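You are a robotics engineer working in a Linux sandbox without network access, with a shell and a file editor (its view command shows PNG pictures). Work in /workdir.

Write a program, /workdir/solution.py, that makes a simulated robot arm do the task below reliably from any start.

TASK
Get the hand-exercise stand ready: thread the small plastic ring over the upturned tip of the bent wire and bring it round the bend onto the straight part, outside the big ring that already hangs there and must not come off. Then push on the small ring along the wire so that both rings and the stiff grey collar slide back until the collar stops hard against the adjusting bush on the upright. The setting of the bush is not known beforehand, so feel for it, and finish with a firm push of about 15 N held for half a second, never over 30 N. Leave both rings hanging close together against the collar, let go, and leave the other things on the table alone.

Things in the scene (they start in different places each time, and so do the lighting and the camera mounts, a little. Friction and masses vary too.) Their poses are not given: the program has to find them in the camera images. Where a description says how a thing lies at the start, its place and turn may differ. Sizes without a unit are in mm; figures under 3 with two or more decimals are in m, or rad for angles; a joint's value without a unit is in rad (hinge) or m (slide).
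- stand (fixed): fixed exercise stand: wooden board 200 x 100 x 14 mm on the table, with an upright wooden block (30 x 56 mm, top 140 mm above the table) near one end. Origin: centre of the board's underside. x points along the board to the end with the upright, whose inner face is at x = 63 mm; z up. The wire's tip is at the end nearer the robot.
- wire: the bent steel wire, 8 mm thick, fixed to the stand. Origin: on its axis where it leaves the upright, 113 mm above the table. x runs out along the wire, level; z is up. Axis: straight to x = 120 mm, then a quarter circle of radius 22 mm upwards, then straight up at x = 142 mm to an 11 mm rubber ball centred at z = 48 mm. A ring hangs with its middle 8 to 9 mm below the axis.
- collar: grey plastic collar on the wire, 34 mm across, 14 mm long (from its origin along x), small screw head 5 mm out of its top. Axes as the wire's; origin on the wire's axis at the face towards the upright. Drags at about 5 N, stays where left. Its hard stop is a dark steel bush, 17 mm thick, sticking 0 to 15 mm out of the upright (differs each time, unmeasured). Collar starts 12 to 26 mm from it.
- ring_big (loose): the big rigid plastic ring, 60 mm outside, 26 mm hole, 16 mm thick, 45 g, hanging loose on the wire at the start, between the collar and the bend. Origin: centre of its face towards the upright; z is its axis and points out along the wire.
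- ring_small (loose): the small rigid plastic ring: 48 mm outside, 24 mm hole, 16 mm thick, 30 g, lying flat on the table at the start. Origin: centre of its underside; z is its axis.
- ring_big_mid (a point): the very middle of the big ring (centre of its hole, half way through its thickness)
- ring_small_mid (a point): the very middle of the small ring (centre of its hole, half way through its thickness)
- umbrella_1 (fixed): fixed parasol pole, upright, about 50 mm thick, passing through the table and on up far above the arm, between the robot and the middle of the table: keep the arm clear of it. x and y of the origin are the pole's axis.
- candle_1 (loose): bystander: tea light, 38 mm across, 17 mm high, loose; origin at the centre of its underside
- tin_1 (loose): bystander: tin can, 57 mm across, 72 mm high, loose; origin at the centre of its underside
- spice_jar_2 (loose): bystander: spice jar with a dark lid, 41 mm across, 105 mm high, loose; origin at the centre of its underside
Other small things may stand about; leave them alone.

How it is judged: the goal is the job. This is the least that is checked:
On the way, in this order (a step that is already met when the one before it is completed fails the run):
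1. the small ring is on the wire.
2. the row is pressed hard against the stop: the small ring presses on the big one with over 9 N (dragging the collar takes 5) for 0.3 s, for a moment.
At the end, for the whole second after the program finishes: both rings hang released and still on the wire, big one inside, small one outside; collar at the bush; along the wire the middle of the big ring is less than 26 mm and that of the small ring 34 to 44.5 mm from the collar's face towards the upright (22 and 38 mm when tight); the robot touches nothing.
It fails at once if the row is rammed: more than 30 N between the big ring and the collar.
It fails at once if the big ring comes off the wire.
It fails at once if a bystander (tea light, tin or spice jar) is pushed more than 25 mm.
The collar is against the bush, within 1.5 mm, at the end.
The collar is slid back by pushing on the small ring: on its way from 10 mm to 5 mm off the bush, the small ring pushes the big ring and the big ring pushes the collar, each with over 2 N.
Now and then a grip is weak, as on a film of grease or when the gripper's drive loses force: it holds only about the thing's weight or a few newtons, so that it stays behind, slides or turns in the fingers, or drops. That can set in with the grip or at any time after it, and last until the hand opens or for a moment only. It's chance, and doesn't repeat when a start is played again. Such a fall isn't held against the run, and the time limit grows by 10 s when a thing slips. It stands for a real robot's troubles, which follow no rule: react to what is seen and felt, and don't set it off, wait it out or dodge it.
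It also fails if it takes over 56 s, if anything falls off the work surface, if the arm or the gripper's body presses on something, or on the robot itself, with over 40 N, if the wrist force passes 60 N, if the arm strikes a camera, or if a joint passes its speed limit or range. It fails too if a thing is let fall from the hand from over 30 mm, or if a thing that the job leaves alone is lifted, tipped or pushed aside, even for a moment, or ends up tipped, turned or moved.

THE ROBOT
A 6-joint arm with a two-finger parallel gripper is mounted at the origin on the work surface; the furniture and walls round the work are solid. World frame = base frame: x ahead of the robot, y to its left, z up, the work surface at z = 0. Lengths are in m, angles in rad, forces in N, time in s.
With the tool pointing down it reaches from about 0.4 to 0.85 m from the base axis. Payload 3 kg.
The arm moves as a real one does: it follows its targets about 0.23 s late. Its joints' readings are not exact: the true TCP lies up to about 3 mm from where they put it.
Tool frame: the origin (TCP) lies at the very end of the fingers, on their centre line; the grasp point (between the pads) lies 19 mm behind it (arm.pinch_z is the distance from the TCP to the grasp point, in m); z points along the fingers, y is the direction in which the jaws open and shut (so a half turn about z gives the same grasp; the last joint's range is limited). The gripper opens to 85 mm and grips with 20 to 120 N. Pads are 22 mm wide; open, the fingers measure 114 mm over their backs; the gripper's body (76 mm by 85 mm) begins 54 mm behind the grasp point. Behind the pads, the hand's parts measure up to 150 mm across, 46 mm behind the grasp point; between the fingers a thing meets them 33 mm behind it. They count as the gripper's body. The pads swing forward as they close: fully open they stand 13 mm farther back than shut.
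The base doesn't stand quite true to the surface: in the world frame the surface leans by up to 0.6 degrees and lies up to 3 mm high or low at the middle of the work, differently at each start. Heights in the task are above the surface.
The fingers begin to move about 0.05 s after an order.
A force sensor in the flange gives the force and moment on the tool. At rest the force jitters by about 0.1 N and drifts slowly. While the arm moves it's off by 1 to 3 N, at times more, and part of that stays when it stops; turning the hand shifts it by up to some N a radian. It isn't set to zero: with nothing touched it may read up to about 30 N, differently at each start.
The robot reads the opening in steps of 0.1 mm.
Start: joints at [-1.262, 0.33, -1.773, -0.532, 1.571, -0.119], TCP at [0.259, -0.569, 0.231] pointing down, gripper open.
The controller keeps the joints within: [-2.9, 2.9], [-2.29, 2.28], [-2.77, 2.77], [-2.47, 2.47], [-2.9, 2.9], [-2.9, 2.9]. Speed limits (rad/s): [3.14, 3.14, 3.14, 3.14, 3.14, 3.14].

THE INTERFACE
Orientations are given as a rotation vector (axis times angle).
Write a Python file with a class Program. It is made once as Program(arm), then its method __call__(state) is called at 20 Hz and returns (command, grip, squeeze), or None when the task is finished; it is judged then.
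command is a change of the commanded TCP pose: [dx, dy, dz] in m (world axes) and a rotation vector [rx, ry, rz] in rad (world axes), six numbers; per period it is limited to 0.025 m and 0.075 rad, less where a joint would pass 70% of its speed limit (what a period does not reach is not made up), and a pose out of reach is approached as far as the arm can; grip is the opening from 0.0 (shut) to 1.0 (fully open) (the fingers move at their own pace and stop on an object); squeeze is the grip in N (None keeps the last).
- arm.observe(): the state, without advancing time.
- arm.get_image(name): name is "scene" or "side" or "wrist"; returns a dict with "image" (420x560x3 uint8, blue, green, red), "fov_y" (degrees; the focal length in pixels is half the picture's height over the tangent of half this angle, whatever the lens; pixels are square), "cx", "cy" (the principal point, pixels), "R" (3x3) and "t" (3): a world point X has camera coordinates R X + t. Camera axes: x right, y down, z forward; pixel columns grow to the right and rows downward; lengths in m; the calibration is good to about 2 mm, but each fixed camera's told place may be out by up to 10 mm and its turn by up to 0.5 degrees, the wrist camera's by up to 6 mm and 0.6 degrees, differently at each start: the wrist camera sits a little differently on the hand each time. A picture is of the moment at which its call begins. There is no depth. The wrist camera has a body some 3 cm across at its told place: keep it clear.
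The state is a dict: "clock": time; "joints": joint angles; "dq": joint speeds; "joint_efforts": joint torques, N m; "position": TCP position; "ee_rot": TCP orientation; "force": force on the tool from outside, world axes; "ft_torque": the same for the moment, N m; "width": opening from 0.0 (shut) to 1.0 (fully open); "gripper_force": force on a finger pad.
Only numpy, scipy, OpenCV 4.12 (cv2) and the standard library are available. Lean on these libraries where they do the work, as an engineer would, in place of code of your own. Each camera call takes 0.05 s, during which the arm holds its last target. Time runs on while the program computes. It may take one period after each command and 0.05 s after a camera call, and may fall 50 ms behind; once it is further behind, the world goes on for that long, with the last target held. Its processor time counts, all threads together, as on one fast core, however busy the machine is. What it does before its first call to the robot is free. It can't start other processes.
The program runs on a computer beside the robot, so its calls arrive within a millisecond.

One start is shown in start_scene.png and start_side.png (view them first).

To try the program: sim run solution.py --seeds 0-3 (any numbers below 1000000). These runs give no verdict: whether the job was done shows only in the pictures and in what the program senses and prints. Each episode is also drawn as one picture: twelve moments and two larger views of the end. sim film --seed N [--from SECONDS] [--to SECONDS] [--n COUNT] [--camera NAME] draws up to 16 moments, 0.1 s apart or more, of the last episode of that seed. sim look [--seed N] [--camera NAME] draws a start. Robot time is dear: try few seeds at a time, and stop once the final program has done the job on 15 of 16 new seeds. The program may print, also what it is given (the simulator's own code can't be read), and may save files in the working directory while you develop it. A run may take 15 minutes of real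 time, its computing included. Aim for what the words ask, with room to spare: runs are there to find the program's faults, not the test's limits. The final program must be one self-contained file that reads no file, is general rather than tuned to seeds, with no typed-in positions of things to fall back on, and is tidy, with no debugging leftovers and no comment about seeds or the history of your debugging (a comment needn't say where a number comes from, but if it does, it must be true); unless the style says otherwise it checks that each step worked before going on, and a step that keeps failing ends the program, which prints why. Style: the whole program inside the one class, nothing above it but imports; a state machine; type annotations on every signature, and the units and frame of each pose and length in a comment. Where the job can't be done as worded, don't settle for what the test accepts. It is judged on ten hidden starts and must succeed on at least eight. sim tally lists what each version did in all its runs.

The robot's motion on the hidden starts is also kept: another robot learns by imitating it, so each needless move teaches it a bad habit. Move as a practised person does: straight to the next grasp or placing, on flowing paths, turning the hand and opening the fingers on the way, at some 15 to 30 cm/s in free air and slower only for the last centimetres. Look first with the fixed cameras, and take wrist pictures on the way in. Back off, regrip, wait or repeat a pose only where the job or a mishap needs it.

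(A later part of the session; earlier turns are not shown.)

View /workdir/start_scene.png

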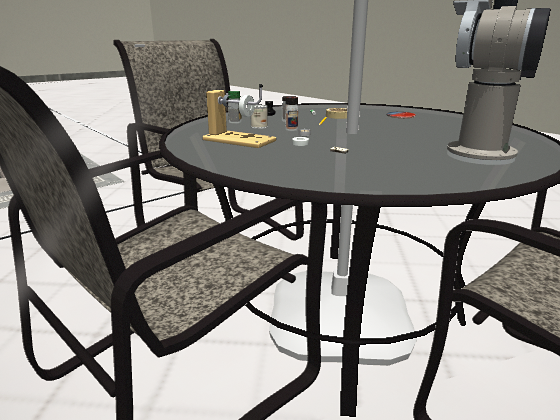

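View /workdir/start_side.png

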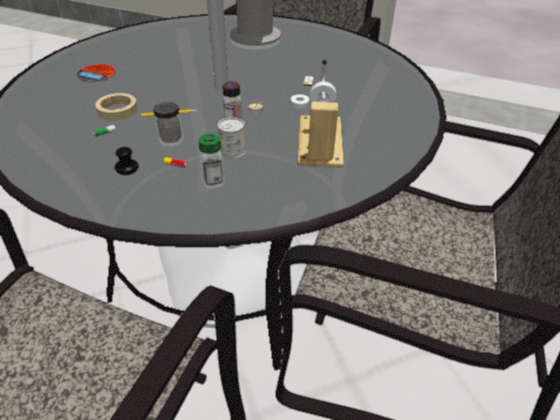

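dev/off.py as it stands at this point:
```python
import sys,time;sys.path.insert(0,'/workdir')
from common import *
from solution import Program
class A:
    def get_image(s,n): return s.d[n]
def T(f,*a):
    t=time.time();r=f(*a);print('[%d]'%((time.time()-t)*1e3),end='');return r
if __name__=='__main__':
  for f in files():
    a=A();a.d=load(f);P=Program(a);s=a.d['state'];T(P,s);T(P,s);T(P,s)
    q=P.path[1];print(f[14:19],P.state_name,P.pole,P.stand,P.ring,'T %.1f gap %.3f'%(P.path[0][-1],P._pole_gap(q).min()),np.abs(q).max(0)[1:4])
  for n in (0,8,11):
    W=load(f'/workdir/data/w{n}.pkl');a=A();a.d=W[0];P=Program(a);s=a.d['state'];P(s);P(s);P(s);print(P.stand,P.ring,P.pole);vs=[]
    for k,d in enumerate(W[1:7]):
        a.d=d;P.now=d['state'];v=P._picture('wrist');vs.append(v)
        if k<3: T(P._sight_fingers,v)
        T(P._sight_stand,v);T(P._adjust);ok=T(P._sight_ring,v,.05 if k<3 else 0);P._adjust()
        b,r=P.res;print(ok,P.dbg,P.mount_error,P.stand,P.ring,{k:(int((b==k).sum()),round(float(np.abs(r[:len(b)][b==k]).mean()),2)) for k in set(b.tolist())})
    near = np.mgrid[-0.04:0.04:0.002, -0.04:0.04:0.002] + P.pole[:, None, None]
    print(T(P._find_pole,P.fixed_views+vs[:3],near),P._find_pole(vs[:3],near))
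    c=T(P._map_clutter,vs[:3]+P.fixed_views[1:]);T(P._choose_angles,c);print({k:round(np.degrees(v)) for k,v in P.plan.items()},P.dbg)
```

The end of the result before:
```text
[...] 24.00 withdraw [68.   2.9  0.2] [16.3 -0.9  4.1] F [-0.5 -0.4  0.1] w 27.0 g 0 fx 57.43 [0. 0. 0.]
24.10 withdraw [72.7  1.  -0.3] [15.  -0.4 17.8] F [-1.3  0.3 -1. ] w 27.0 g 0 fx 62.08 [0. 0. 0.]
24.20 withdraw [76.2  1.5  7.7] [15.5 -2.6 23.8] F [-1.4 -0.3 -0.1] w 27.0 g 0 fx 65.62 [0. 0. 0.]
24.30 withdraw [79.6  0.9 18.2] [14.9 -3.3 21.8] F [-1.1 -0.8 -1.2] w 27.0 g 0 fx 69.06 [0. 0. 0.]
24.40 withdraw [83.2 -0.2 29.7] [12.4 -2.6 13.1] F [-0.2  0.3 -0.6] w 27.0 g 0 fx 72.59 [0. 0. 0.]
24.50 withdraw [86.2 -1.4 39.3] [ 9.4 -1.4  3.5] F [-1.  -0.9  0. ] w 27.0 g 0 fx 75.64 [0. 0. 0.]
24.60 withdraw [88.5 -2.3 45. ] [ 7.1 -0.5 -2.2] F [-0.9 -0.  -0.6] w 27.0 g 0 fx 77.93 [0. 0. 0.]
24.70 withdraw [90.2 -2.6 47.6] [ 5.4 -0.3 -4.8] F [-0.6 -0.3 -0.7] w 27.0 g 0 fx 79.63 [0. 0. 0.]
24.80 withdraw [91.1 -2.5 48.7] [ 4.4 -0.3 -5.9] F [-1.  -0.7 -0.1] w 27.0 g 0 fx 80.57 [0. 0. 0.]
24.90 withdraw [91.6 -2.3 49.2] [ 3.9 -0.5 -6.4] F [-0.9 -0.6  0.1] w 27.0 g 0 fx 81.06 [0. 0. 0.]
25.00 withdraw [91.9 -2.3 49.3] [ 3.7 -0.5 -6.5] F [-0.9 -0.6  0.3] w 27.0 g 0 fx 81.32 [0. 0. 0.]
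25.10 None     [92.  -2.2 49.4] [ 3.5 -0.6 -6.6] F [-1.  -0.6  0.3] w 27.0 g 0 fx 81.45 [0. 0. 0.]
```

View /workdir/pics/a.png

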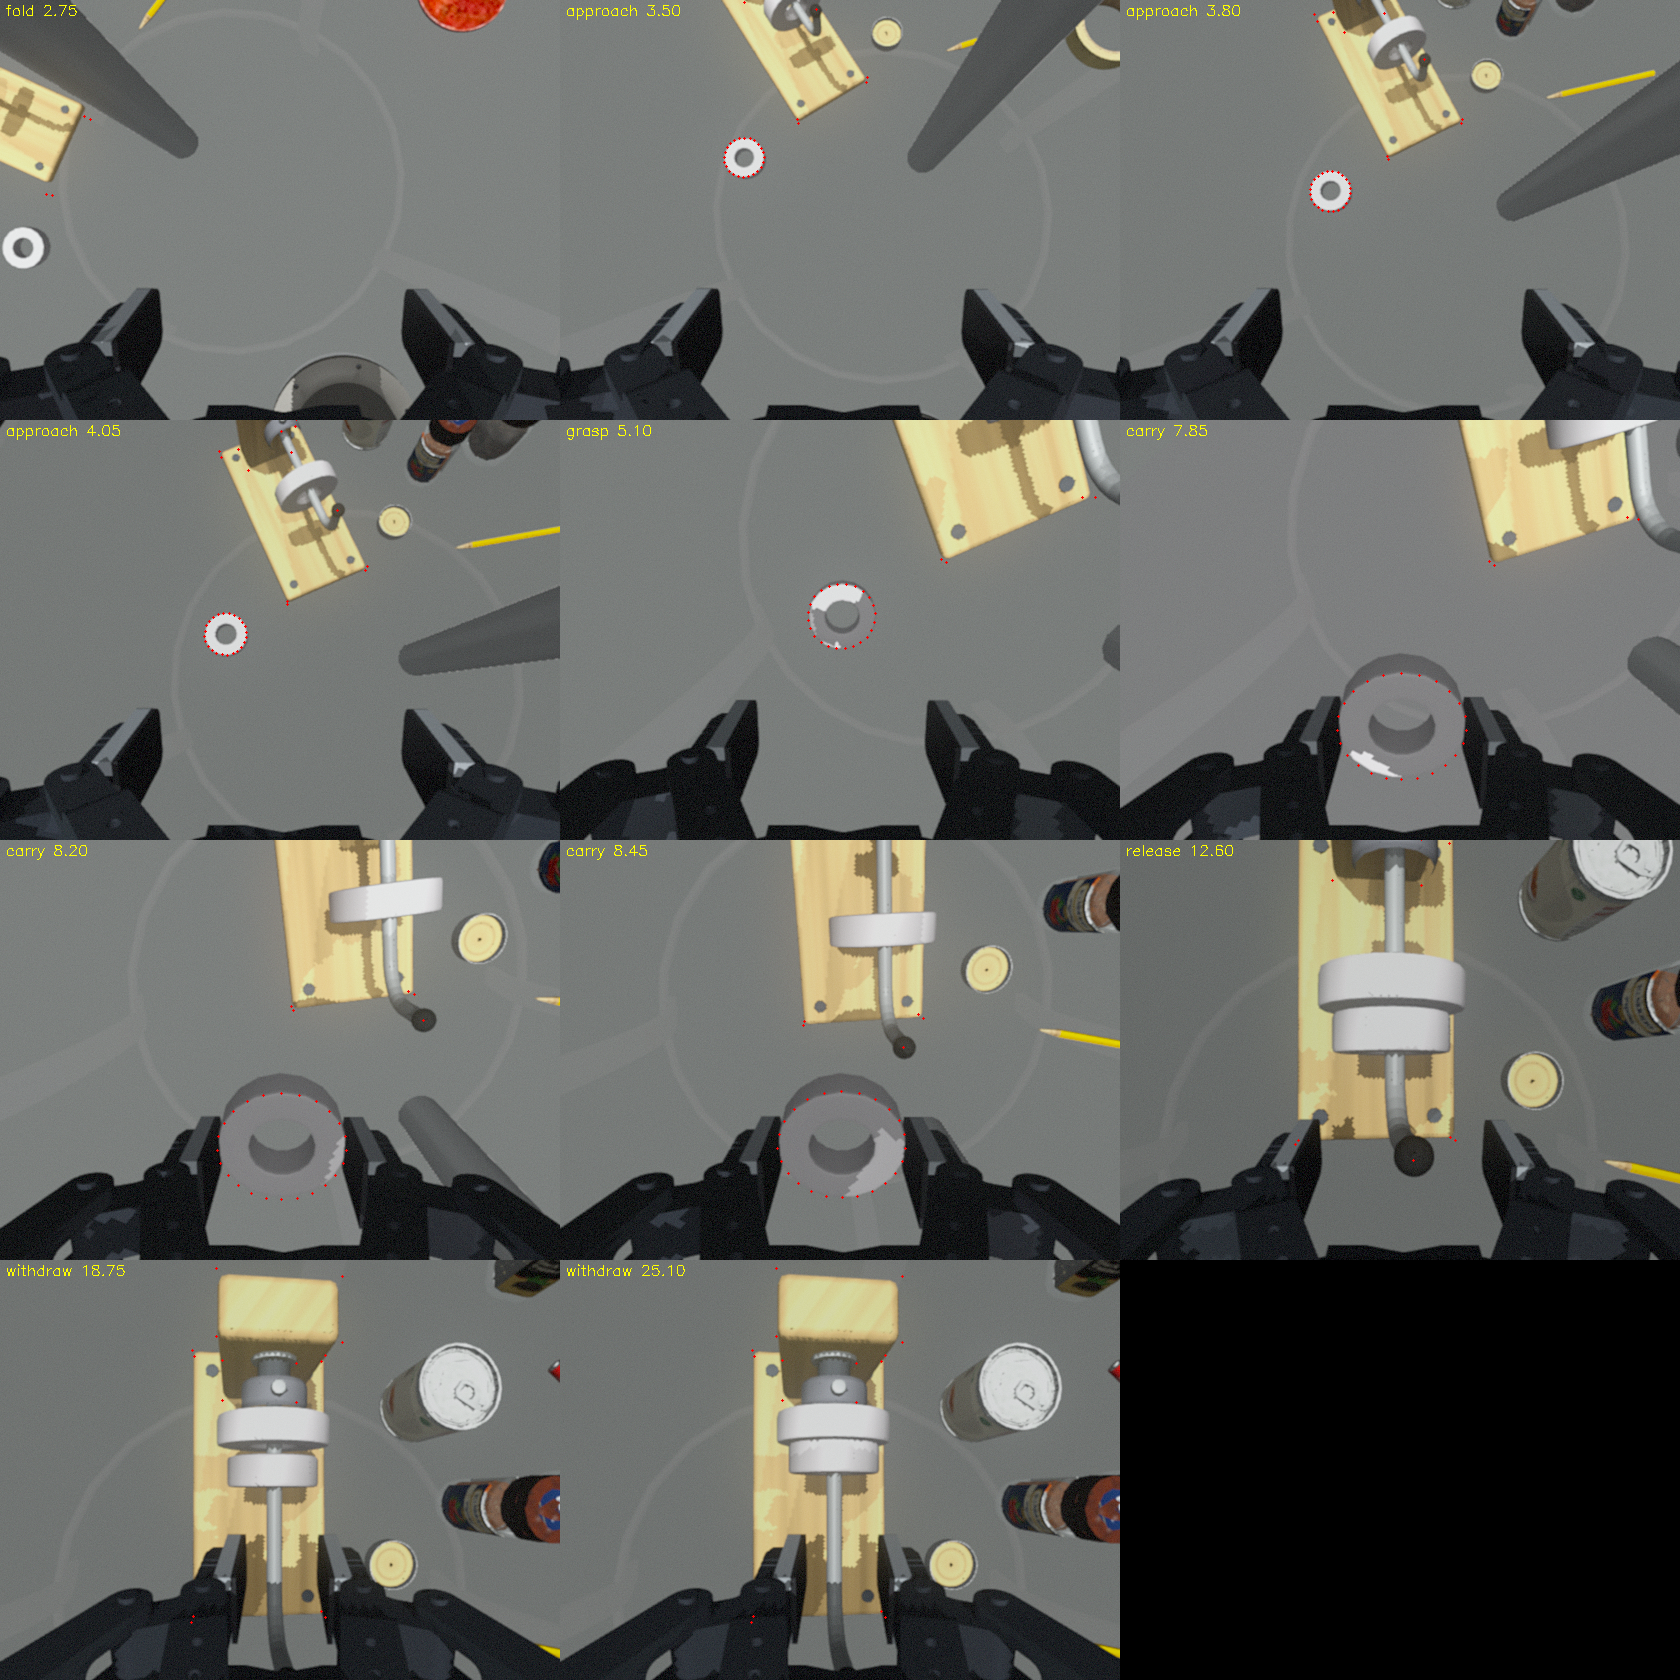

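```bash
cd /workdir/dev; cat > t14.py <<'E'
from off import *
np.set_printoptions(precision=3,suppress=True,linewidth=170)
D=load(sys.argv[1]);P=Program(None);L=D['L']
for a,b in zip(L,L[1:]):
    if b['clock']>float(sys.argv[2]): break
    q=P._inverse(*b['sent']);print('%.2f %-8s'%(b['clock'],b['name']),q,'step',np.abs(q-P._inverse(*a['sent'])).max().round(3),'%.1f'%(1e3*np.linalg.norm(b['sent'][0]-a['sent'][0])),'err',q-b['joints'],'cpu %.3f'%b['cpu'])
E
python3 t14.py ../data/r_525053.pkl 7.2
```

```text
0.15 locate   [-1.255  0.314 -1.782 -0.525  1.571 -0.118] step 0.01 4.7 err [ 0.007 -0.017 -0.009  0.006 -0.     0.001] cpu 0.009
0.20 fold     [-1.25   0.304 -1.787 -0.522  1.571 -0.117] step 0.01 4.5 err [ 0.012 -0.026 -0.014  0.01  -0.     0.002] cpu 0.032
0.25 fold     [-1.245  0.291 -1.794 -0.517  1.571 -0.116] step 0.013 6.0 err [ 0.017 -0.039 -0.02   0.015 -0.     0.003] cpu 0.000
0.30 fold     [-1.238  0.275 -1.802 -0.511  1.571 -0.114] step 0.016 7.5 err [ 0.024 -0.053 -0.029  0.021  0.     0.005] cpu 0.000
0.35 fold     [-1.229  0.256 -1.812 -0.504  1.571 -0.113] step 0.019 9.0 err [ 0.031 -0.067 -0.037  0.028  0.     0.006] cpu 0.000
0.40 fold     [-1.219  0.233 -1.824 -0.495  1.571 -0.111] step 0.023 10.4 err [ 0.038 -0.081 -0.044  0.033 -0.     0.008] cpu 0.001
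0.45 fold     [-1.208  0.207 -1.837 -0.486  1.571 -0.109] step 0.026 12.0 err [ 0.045 -0.096 -0.052  0.038 -0.     0.01 ] cpu 0.000
0.50 fold     [-1.195  0.178 -1.853 -0.475  1.571 -0.106] step 0.029 13.4 err [ 0.052 -0.112 -0.06   0.044  0.     0.012] cpu 0.000
0.55 fold     [-1.181  0.147 -1.869 -0.463  1.571 -0.104] step 0.031 14.0 err [ 0.058 -0.128 -0.067  0.049  0.     0.012] cpu 0.000
0.60 fold     [-1.167  0.115 -1.885 -0.451  1.571 -0.101] step 0.031 14.0 err [ 0.063 -0.14  -0.074  0.054  0.     0.013] cpu 0.000
0.65 fold     [-1.153  0.084 -1.901 -0.439  1.571 -0.098] step 0.032 14.0 err [ 0.068 -0.15  -0.079  0.058 -0.     0.014] cpu 0.000
0.70 fold     [-1.139  0.051 -1.918 -0.427  1.571 -0.096] step 0.032 14.0 err [ 0.071 -0.158 -0.083  0.061 -0.     0.015] cpu 0.000
0.75 fold     [-1.125  0.019 -1.935 -0.415  1.571 -0.093] step 0.032 14.0 err [ 0.073 -0.164 -0.087  0.063 -0.     0.015] cpu 0.000
0.80 fold     [-1.111 -0.014 -1.952 -0.403  1.571 -0.09 ] step 0.033 14.0 err [ 0.075 -0.168 -0.089  0.065 -0.     0.016] cpu 0.000
0.85 fold     [-1.096 -0.047 -1.969 -0.391  1.571 -0.087] step 0.033 14.0 err [ 0.077 -0.172 -0.091  0.066 -0.     0.016] cpu 0.000
0.90 fold     [-1.081 -0.08  -1.987 -0.378  1.571 -0.085] step 0.034 14.0 err [ 0.078 -0.175 -0.093  0.067 -0.     0.016] cpu 0.000
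0.95 fold     [-1.066 -0.114 -2.004 -0.365  1.571 -0.082] step 0.034 14.0 err [ 0.08  -0.178 -0.094  0.068 -0.     0.017] cpu 0.000
1.00 fold     [-1.051 -0.149 -2.022 -0.352  1.571 -0.079] step 0.034 14.0 err [ 0.081 -0.18  -0.096  0.069 -0.     0.017] cpu 0.000
1.05 fold     [-1.036 -0.183 -2.04  -0.339  1.571 -0.076] step 0.035 14.0 err [ 0.082 -0.183 -0.097  0.07   0.     0.017] cpu 0.000
1.10 fold     [-1.021 -0.219 -2.058 -0.326  1.571 -0.073] step 0.035 14.0 err [ 0.083 -0.185 -0.098  0.071 -0.     0.017] cpu 0.000
1.15 fold     [-1.005 -0.254 -2.077 -0.313  1.571 -0.07 ] step 0.036 14.0 err [ 0.084 -0.188 -0.099  0.072 -0.     0.018] cpu 0.000
1.20 fold     [-0.989 -0.291 -2.096 -0.299  1.571 -0.067] step 0.036 14.0 err [ 0.085 -0.19  -0.101  0.073 -0.     0.018] cpu 0.000
1.25 fold     [-0.973 -0.327 -2.115 -0.286  1.571 -0.064] step 0.037 14.0 err [ 0.086 -0.193 -0.102  0.074  0.     0.018] cpu 0.000
1.30 fold     [-0.956 -0.365 -2.134 -0.272  1.571 -0.061] step 0.037 14.0 err [ 0.087 -0.195 -0.104  0.075 -0.     0.018] cpu 0.000
1.35 fold     [-0.94  -0.403 -2.154 -0.257  1.571 -0.058] step 0.038 14.0 err [ 0.089 -0.198 -0.105  0.076  0.     0.018] cpu 0.000
1.40 fold     [-0.923 -0.441 -2.174 -0.243  1.571 -0.054] step 0.038 14.0 err [ 0.09  -0.201 -0.106  0.077 -0.     0.019] cpu 0.000
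1.45 fold     [-0.905 -0.48  -2.194 -0.228  1.571 -0.051] step 0.039 14.0 err [ 0.092 -0.204 -0.108  0.078 -0.     0.019] cpu 0.001
1.50 fold     [-0.887 -0.519 -2.214 -0.213  1.571 -0.048] step 0.039 14.0 err [ 0.093 -0.207 -0.109  0.08  -0.     0.019] cpu 0.001
1.55 fold     [-0.869 -0.559 -2.234 -0.198  1.571 -0.045] step 0.04 14.0 err [ 0.095 -0.21  -0.11   0.081 -0.     0.019] cpu 0.001
1.60 fold     [-0.85  -0.6   -2.254 -0.182  1.571 -0.041] step 0.041 14.0 err [ 0.098 -0.213 -0.11   0.083 -0.     0.019] cpu 0.000
1.65 fold     [-0.831 -0.641 -2.274 -0.166  1.571 -0.038] step 0.041 14.0 err [ 0.1   -0.216 -0.111  0.085 -0.     0.02 ] cpu 0.000
1.70 fold     [-0.811 -0.683 -2.295 -0.149  1.571 -0.035] step 0.042 14.0 err [ 0.103 -0.219 -0.111  0.087 -0.     0.02 ] cpu 0.000
1.75 fold     [-0.79  -0.726 -2.315 -0.132  1.571 -0.032] step 0.043 14.0 err [ 0.106 -0.222 -0.112  0.089 -0.     0.02 ] cpu 0.000
1.80 fold     [-0.768 -0.769 -2.335 -0.115  1.571 -0.028] step 0.043 14.0 err [ 0.109 -0.226 -0.112  0.091 -0.     0.02 ] cpu 0.000
1.85 fold     [-0.746 -0.813 -2.355 -0.096  1.571 -0.025] step 0.044 14.0 err [ 0.113 -0.229 -0.112  0.093  0.     0.02 ] cpu 0.001
1.90 fold     [-0.722 -0.858 -2.375 -0.078  1.571 -0.022] step 0.045 14.0 err [ 0.117 -0.233 -0.112  0.096  0.     0.02 ] cpu 0.000
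1.95 fold     [-0.698 -0.904 -2.395 -0.058  1.571 -0.019] step 0.046 14.0 err [ 0.122 -0.237 -0.111  0.099 -0.     0.02 ] cpu 0.000
2.00 fold     [-0.672 -0.951 -2.414 -0.038  1.571 -0.015] step 0.047 14.0 err [ 0.127 -0.241 -0.11   0.103 -0.     0.02 ] cpu 0.001
2.05 fold     [-0.645 -0.998 -2.433 -0.016  1.571 -0.012] step 0.048 14.0 err [ 0.133 -0.246 -0.109  0.106 -0.     0.02 ] cpu 0.000
2.10 fold     [-0.616 -1.047 -2.451  0.006  1.571 -0.009] step 0.048 14.0 err [ 0.139 -0.25  -0.107  0.111 -0.     0.019] cpu 0.000
2.15 fold     [-0.585 -1.096 -2.467  0.029  1.571 -0.007] step 0.049 14.0 err [ 0.147 -0.254 -0.104  0.115 -0.     0.019] cpu 0.000
2.20 fold     [-0.551 -1.146 -2.482  0.054  1.571 -0.004] step 0.05 14.0 err [ 0.156 -0.259 -0.099  0.121 -0.     0.018] cpu 0.000
2.25 fold     [-0.515 -1.195 -2.495  0.081  1.571 -0.002] step 0.05 14.0 err [ 0.167 -0.262 -0.093  0.127 -0.     0.017] cpu 0.001
2.30 fold     [-0.475 -1.244 -2.503  0.109  1.571 -0.001] step 0.049 14.0 err [ 0.179 -0.264 -0.082  0.134 -0.     0.016] cpu 0.000
2.35 fold     [-0.433 -1.289 -2.504  0.139  1.571  0.   ] step 0.045 14.0 err [ 0.193 -0.26  -0.067  0.141 -0.     0.014] cpu 0.000
2.40 fold     [-0.388 -1.328 -2.503  0.166  1.571  0.   ] step 0.045 13.8 err [ 0.207 -0.252 -0.049  0.145 -0.     0.011] cpu 0.001
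2.45 fold     [-0.342 -1.363 -2.502  0.188  1.571  0.   ] step 0.046 13.0 err [ 0.219 -0.238 -0.035  0.142 -0.     0.009] cpu 0.000
2.50 fold     [-0.296 -1.393 -2.502  0.206  1.571  0.   ] step 0.046 12.3 err [ 0.229 -0.22  -0.024  0.135 -0.     0.007] cpu 0.001
2.55 fold     [-0.25  -1.418 -2.503  0.22   1.571  0.   ] step 0.046 11.7 err [ 0.237 -0.2   -0.017  0.122 -0.     0.006] cpu 0.000
2.60 fold     [-0.204 -1.439 -2.503  0.231  1.571  0.   ] step 0.046 11.2 err [ 0.243 -0.178 -0.012  0.107 -0.     0.005] cpu 0.000
2.65 fold     [-0.157 -1.456 -2.504  0.237  1.571  0.   ] step 0.046 10.7 err [ 0.247 -0.156 -0.01   0.09  -0.     0.004] cpu 0.000
2.70 fold     [-0.111 -1.469 -2.506  0.241  1.571  0.   ] step 0.047 10.4 err [ 0.251 -0.134 -0.009  0.073 -0.     0.004] cpu 0.000
2.75 fold     [-0.064 -1.479 -2.508  0.242  1.571  0.   ] step 0.047 10.1 err [ 0.253 -0.113 -0.01   0.055 -0.     0.004] cpu 0.029
2.85 approach [ 0.007 -1.483 -2.512  0.231  1.571  0.   ] step 0.071 14.6 err [ 0.235 -0.066 -0.011  0.018 -0.     0.004] cpu 0.001
2.90 approach [ 0.054 -1.485 -2.515  0.225  1.571  0.   ] step 0.047 9.8 err [ 0.245 -0.051 -0.013  0.002 -0.     0.004] cpu 0.000
2.95 approach [ 0.101 -1.488 -2.517  0.218  1.571  0.   ] step 0.047 9.8 err [ 0.254 -0.039 -0.015 -0.01   0.     0.003] cpu 0.000
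3.00 approach [ 0.148 -1.49  -2.52   0.212  1.571  0.   ] step 0.047 9.9 err [ 0.259 -0.031 -0.015 -0.018 -0.     0.003] cpu 0.000
3.05 approach [ 0.195 -1.492 -2.523  0.204  1.571  0.   ] step 0.047 9.9 err [ 0.26  -0.024 -0.016 -0.026  0.     0.003] cpu 0.000
3.10 approach [ 0.234 -1.456 -2.535  0.151  1.571  0.   ] step 0.053 10.5 err [ 0.252  0.019 -0.026 -0.079  0.     0.003] cpu 0.000
3.15 approach [ 0.258 -1.409 -2.548  0.086  1.571  0.   ] step 0.065 11.1 err [ 0.23   0.071 -0.037 -0.144 -0.     0.003] cpu 0.001
3.20 approach [ 0.278 -1.361 -2.561  0.021  1.571  0.   ] step 0.065 10.8 err [ 0.203  0.122 -0.047 -0.204  0.     0.004] cpu 0.001
3.25 approach [ 0.295 -1.313 -2.575 -0.043  1.571  0.   ] step 0.065 10.5 err [ 0.175  0.168 -0.055 -0.252 -0.     0.003] cpu 0.001
3.30 approach [ 0.311 -1.264 -2.588 -0.108  1.571  0.   ] step 0.065 10.3 err [ 0.151  0.204 -0.061 -0.287 -0.     0.003] cpu 0.000
3.35 approach [ 0.325 -1.216 -2.601 -0.173  1.571  0.   ] step 0.065 10.1 err [ 0.13   0.229 -0.066 -0.312  0.     0.004] cpu 0.001
3.40 approach [ 0.339 -1.167 -2.614 -0.238  1.571  0.   ] step 0.065 9.9 err [ 0.114  0.246 -0.069 -0.329 -0.     0.003] cpu 0.000
3.45 approach [ 0.352 -1.118 -2.627 -0.303  1.571  0.   ] step 0.065 9.6 err [ 0.102  0.257 -0.07  -0.341 -0.     0.004] cpu 0.000
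3.50 approach [ 0.364 -1.069 -2.64  -0.368  1.571  0.   ] step 0.065 9.4 err [ 0.092  0.265 -0.072 -0.349 -0.     0.004] cpu 0.014
3.60 approach [ 0.382 -0.995 -2.66  -0.465  1.571  0.   ] step 0.097 13.7 err [ 0.073  0.251 -0.067 -0.328 -0.     0.003] cpu 0.016
3.65 approach [ 0.394 -0.946 -2.673 -0.529  1.571  0.   ] step 0.065 8.9 err [ 0.071  0.263 -0.069 -0.342 -0.     0.003] cpu 0.000
3.70 approach [ 0.405 -0.896 -2.686 -0.594  1.571  0.   ] step 0.065 8.7 err [ 0.07   0.273 -0.072 -0.356 -0.     0.003] cpu 0.000
3.75 approach [ 0.415 -0.847 -2.699 -0.659  1.571  0.   ] step 0.065 8.5 err [ 0.068  0.278 -0.073 -0.361  0.     0.003] cpu 0.000
3.80 approach [ 0.426 -0.798 -2.712 -0.724  1.571  0.   ] step 0.065 8.2 err [ 0.066  0.28  -0.073 -0.363 -0.     0.003] cpu 0.016
3.90 approach [ 0.442 -0.724 -2.732 -0.821  1.571  0.   ] step 0.097 12.0 err [ 0.058  0.259 -0.067 -0.335 -0.     0.004] cpu 0.017
3.95 approach [ 0.452 -0.674 -2.745 -0.885  1.571  0.   ] step 0.065 7.7 err [ 0.058  0.268 -0.069 -0.347 -0.     0.003] cpu 0.000
4.00 approach [ 0.462 -0.625 -2.758 -0.95   1.571  0.   ] step 0.065 7.5 err [ 0.058  0.277 -0.072 -0.358 -0.     0.003] cpu 0.000
4.05 approach [ 0.471 -0.576 -2.771 -1.015  1.571  0.   ] step 0.065 7.3 err [ 0.058  0.281 -0.073 -0.363  0.     0.003] cpu 0.016
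4.15 approach [ 0.486 -0.501 -2.79  -1.112  1.571  0.   ] step 0.097 10.6 err [ 0.052  0.261 -0.067 -0.335  0.     0.002] cpu 0.066
4.20 approach [ 0.495 -0.454 -2.802 -1.174  1.571  0.   ] step 0.062 6.6 err [ 0.053  0.268 -0.069 -0.345 -0.     0.002] cpu 0.026
4.25 grasp    [ 0.503 -0.413 -2.802 -1.205  1.571  0.004] step 0.041 6.7 err [ 0.052  0.268 -0.058 -0.324  0.     0.006] cpu 0.016
4.30 grasp    [ 0.51  -0.376 -2.785 -1.202  1.571  0.013] step 0.037 7.8 err [ 0.05   0.262 -0.033 -0.268  0.     0.015] cpu 0.000
4.35 grasp    [ 0.517 -0.34  -2.759 -1.181  1.571  0.025] step 0.036 9.0 err [ 0.047  0.254 -0.001 -0.195  0.001  0.026] cpu 0.000
4.40 grasp    [ 0.525 -0.303 -2.724 -1.143  1.572  0.04 ] step 0.038 10.2 err [ 0.045  0.248  0.037 -0.113  0.001  0.039] cpu 0.000
4.45 grasp    [ 0.533 -0.266 -2.683 -1.093  1.572  0.057] step 0.05 10.8 err [ 0.043  0.243  0.079 -0.03   0.001  0.052] cpu 0.001
4.50 grasp    [ 0.54  -0.232 -2.641 -1.039  1.572  0.074] step 0.054 10.1 err [0.042 0.236 0.119 0.043 0.002 0.064] cpu 0.000
4.55 grasp    [ 0.547 -0.198 -2.6   -0.986  1.573  0.09 ] step 0.053 10.1 err [0.04  0.231 0.147 0.1   0.002 0.072] cpu 0.000
4.60 grasp    [ 0.553 -0.161 -2.561 -0.937  1.574  0.106] step 0.049 10.5 err [0.038 0.229 0.164 0.146 0.003 0.077] cpu 0.000
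4.65 grasp    [ 0.557 -0.121 -2.525 -0.894  1.576  0.12 ] step 0.043 11.2 err [0.035 0.23  0.172 0.168 0.005 0.079] cpu 0.000
4.70 grasp    [ 0.56  -0.077 -2.492 -0.858  1.578  0.132] step 0.044 12.4 err [0.031 0.236 0.173 0.172 0.008 0.077] cpu 0.001
4.75 grasp    [ 0.562 -0.03  -2.465 -0.832  1.582  0.142] step 0.047 13.8 err [0.025 0.245 0.166 0.16  0.011 0.073] cpu 0.000
4.80 grasp    [ 0.561  0.015 -2.447 -0.821  1.586  0.148] step 0.046 14.0 err [0.018 0.252 0.149 0.132 0.015 0.064] cpu 0.000
4.85 grasp    [ 0.558  0.06  -2.436 -0.822  1.59   0.151] step 0.045 14.0 err [0.01  0.257 0.125 0.093 0.019 0.053] cpu 0.000
4.90 grasp    [ 0.557  0.105 -2.428 -0.831  1.593  0.154] step 0.045 13.8 err [0.004 0.26  0.1   0.048 0.021 0.043] cpu 0.000
4.95 grasp    [ 0.555  0.149 -2.424 -0.85   1.596  0.156] step 0.045 13.5 err [ 0.     0.262  0.075 -0.001  0.02   0.035] cpu 0.000
5.00 grasp    [ 0.554  0.194 -2.426 -0.882  1.598  0.157] step 0.045 13.1 err [-0.002  0.264  0.049 -0.054  0.019  0.027] cpu 0.000
5.05 grasp    [ 0.554  0.239 -2.433 -0.929  1.598  0.158] step 0.047 12.4 err [-0.003  0.265  0.022 -0.114  0.017  0.021] cpu 0.000
5.10 grasp    [ 0.554  0.268 -2.439 -0.964  1.598  0.158] step 0.035 7.5 err [-0.003  0.251  0.002 -0.153  0.014  0.015] cpu 0.029
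5.20 grasp    [ 0.554  0.313 -2.447 -1.017  1.598  0.157] step 0.053 11.2 err [-0.003  0.211 -0.021 -0.196  0.009  0.007] cpu 0.000
5.25 grasp    [ 0.554  0.343 -2.452 -1.052  1.598  0.157] step 0.035 7.5 err [-0.003  0.206 -0.029 -0.215  0.007  0.005] cpu 0.000
5.30 grasp    [ 0.553  0.374 -2.457 -1.088  1.598  0.157] step 0.035 7.5 err [-0.004  0.205 -0.034 -0.229  0.006  0.003] cpu 0.000
5.35 grasp    [ 0.553  0.405 -2.461 -1.123  1.598  0.157] step 0.035 7.5 err [-0.004  0.204 -0.038 -0.238  0.005  0.002] cpu 0.000
5.40 grasp    [ 0.552  0.437 -2.464 -1.158  1.598  0.156] step 0.035 7.5 err [-0.005  0.204 -0.041 -0.242  0.004  0.001] cpu 0.000
5.45 grasp    [ 0.552  0.468 -2.467 -1.192  1.598  0.156] step 0.034 7.4 err [-0.005  0.204 -0.042 -0.243  0.004 -0.   ] cpu 0.000
5.50 grasp    [ 0.552  0.498 -2.469 -1.224  1.598  0.155] step 0.032 6.9 err [-0.005  0.203 -0.039 -0.241  0.004 -0.001] cpu 0.000
5.55 grasp    [ 0.551  0.525 -2.469 -1.251  1.598  0.155] step 0.027 6.0 err [-0.006  0.199 -0.035 -0.235  0.003 -0.001] cpu 0.000
5.60 grasp    [ 0.551  0.546 -2.469 -1.272  1.598  0.155] step 0.021 4.8 err [-0.006  0.189 -0.031 -0.222  0.003 -0.001] cpu 0.000
5.65 grasp    [ 0.551  0.562 -2.469 -1.288  1.598  0.155] step 0.017 3.8 err [-0.006  0.176 -0.027 -0.205  0.003 -0.001] cpu 0.000
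5.70 grasp    [ 0.551  0.576 -2.469 -1.302  1.598  0.155] step 0.014 3.1 err [-0.006  0.161 -0.024 -0.187  0.003 -0.001] cpu 0.000
5.75 grasp    [ 0.551  0.588 -2.468 -1.313  1.598  0.155] step 0.012 2.6 err [-0.006  0.146 -0.021 -0.169  0.003 -0.001] cpu 0.000
5.80 grasp    [ 0.551  0.597 -2.468 -1.322  1.598  0.155] step 0.009 2.1 err [-0.006  0.131 -0.019 -0.153  0.003 -0.001] cpu 0.000
5.85 grasp    [ 0.551  0.601 -2.468 -1.326  1.598  0.155] step 0.004 0.8 err [-0.006  0.113 -0.018 -0.134  0.003 -0.001] cpu 0.000
5.90 grasp    [ 0.551  0.601 -2.468 -1.326  1.598  0.155] step 0.0 0.0 err [-0.006  0.095 -0.017 -0.115  0.003 -0.001] cpu 0.000
5.95 grasp    [ 0.551  0.601 -2.468 -1.326  1.598  0.155] step 0.0 0.0 err [-0.006  0.08  -0.016 -0.099  0.003 -0.001] cpu 0.000
6.00 grasp    [ 0.551  0.601 -2.468 -1.326  1.598  0.155] step 0.0 0.0 err [-0.006  0.067 -0.016 -0.085  0.003 -0.001] cpu 0.000
6.05 grasp    [ 0.551  0.601 -2.468 -1.326  1.598  0.155] step 0.0 0.0 err [-0.006  0.057 -0.015 -0.075  0.002 -0.001] cpu 0.000
6.10 grasp    [ 0.551  0.601 -2.468 -1.326  1.598  0.155] step 0.0 0.0 err [-0.006  0.049 -0.015 -0.067  0.002 -0.001] cpu 0.000
6.15 grasp    [ 0.551  0.601 -2.468 -1.326  1.598  0.155] step 0.0 0.0 err [-0.006  0.043 -0.015 -0.062  0.001 -0.001] cpu 0.000
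6.20 grasp    [ 0.551  0.601 -2.468 -1.326  1.598  0.155] step 0.0 0.0 err [-0.006  0.04  -0.015 -0.058  0.001 -0.001] cpu 0.001
6.25 grasp    [ 0.551  0.601 -2.468 -1.326  1.598  0.155] step 0.0 0.0 err [-0.005  0.037 -0.014 -0.056  0.001 -0.001] cpu 0.000
6.30 grasp    [ 0.551  0.601 -2.468 -1.326  1.598  0.155] step 0.0 0.0 err [-0.004  0.035 -0.014 -0.054  0.001 -0.001] cpu 0.000
6.35 grasp    [ 0.551  0.601 -2.468 -1.326  1.598  0.155] step 0.0 0.0 err [-0.004  0.034 -0.014 -0.053  0.    -0.001] cpu 0.001
6.40 grasp    [ 0.551  0.601 -2.468 -1.326  1.598  0.155] step 0.0 0.0 err [-0.003  0.033 -0.014 -0.052  0.    -0.001] cpu 0.000
6.45 grasp    [ 0.551  0.601 -2.468 -1.326  1.598  0.155] step 0.0 0.0 err [-0.002  0.032 -0.014 -0.051  0.    -0.001] cpu 0.001
6.50 grasp    [ 0.551  0.601 -2.468 -1.326  1.598  0.155] step 0.0 0.0 err [-0.002  0.032 -0.014 -0.051  0.    -0.001] cpu 0.001
6.55 grasp    [ 0.551  0.601 -2.468 -1.326  1.598  0.155] step 0.0 0.0 err [-0.002  0.032 -0.014 -0.051  0.    -0.001] cpu 0.000
6.60 grasp    [ 0.551  0.601 -2.468 -1.326  1.598  0.155] step 0.0 0.0 err [-0.001  0.032 -0.014 -0.051 -0.    -0.001] cpu 0.000
6.65 grasp    [ 0.551  0.601 -2.468 -1.326  1.598  0.155] step 0.0 0.0 err [-0.001  0.031 -0.014 -0.05  -0.    -0.001] cpu 0.000
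6.70 grasp    [ 0.551  0.601 -2.468 -1.326  1.598  0.155] step 0.0 0.0 err [-0.001  0.031 -0.014 -0.05  -0.    -0.001] cpu 0.000
6.75 grasp    [ 0.551  0.601 -2.468 -1.326  1.598  0.155] step 0.0 0.0 err [-0.001  0.031 -0.014 -0.049 -0.    -0.001] cpu 0.000
6.80 carry    [ 0.551  0.596 -2.468 -1.32   1.598  0.155] step 0.005 1.2 err [-0.001  0.026 -0.014 -0.043 -0.    -0.001] cpu 0.000
6.85 carry    [ 0.551  0.587 -2.468 -1.312  1.598  0.155] step 0.008 1.9 err [-0.001  0.018 -0.014 -0.035 -0.    -0.001] cpu 0.000
6.90 carry    [ 0.551  0.571 -2.467 -1.295  1.598  0.155] step 0.017 3.7 err [-0.001  0.002 -0.013 -0.018 -0.    -0.001] cpu 0.000
6.95 carry    [ 0.551  0.549 -2.466 -1.272  1.598  0.155] step 0.024 5.2 err [-0.001 -0.021 -0.012  0.005 -0.    -0.001] cpu 0.000
7.00 carry    [ 0.551  0.52  -2.465 -1.241  1.598  0.155] step 0.031 6.7 err [-0.001 -0.05  -0.011  0.036 -0.    -0.001] cpu 0.000
7.05 carry    [ 0.551  0.484 -2.463 -1.204  1.598  0.155] step 0.038 8.2 err [-0.001 -0.082 -0.009  0.07  -0.    -0.001] cpu 0.000
7.10 carry    [ 0.551  0.443 -2.46  -1.159  1.598  0.155] step 0.045 9.7 err [-0.001 -0.113 -0.006  0.101 -0.    -0.001] cpu 0.000
7.15 carry    [ 0.551  0.395 -2.455 -1.107  1.598  0.155] step 0.052 11.3 err [-0.001 -0.144 -0.001  0.135 -0.    -0.001] cpu 0.000
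7.20 carry    [ 0.551  0.343 -2.449 -1.048  1.598  0.155] step 0.059 12.8 err [-0.001 -0.176  0.005  0.172 -0.    -0.001] cpu 0.000
```

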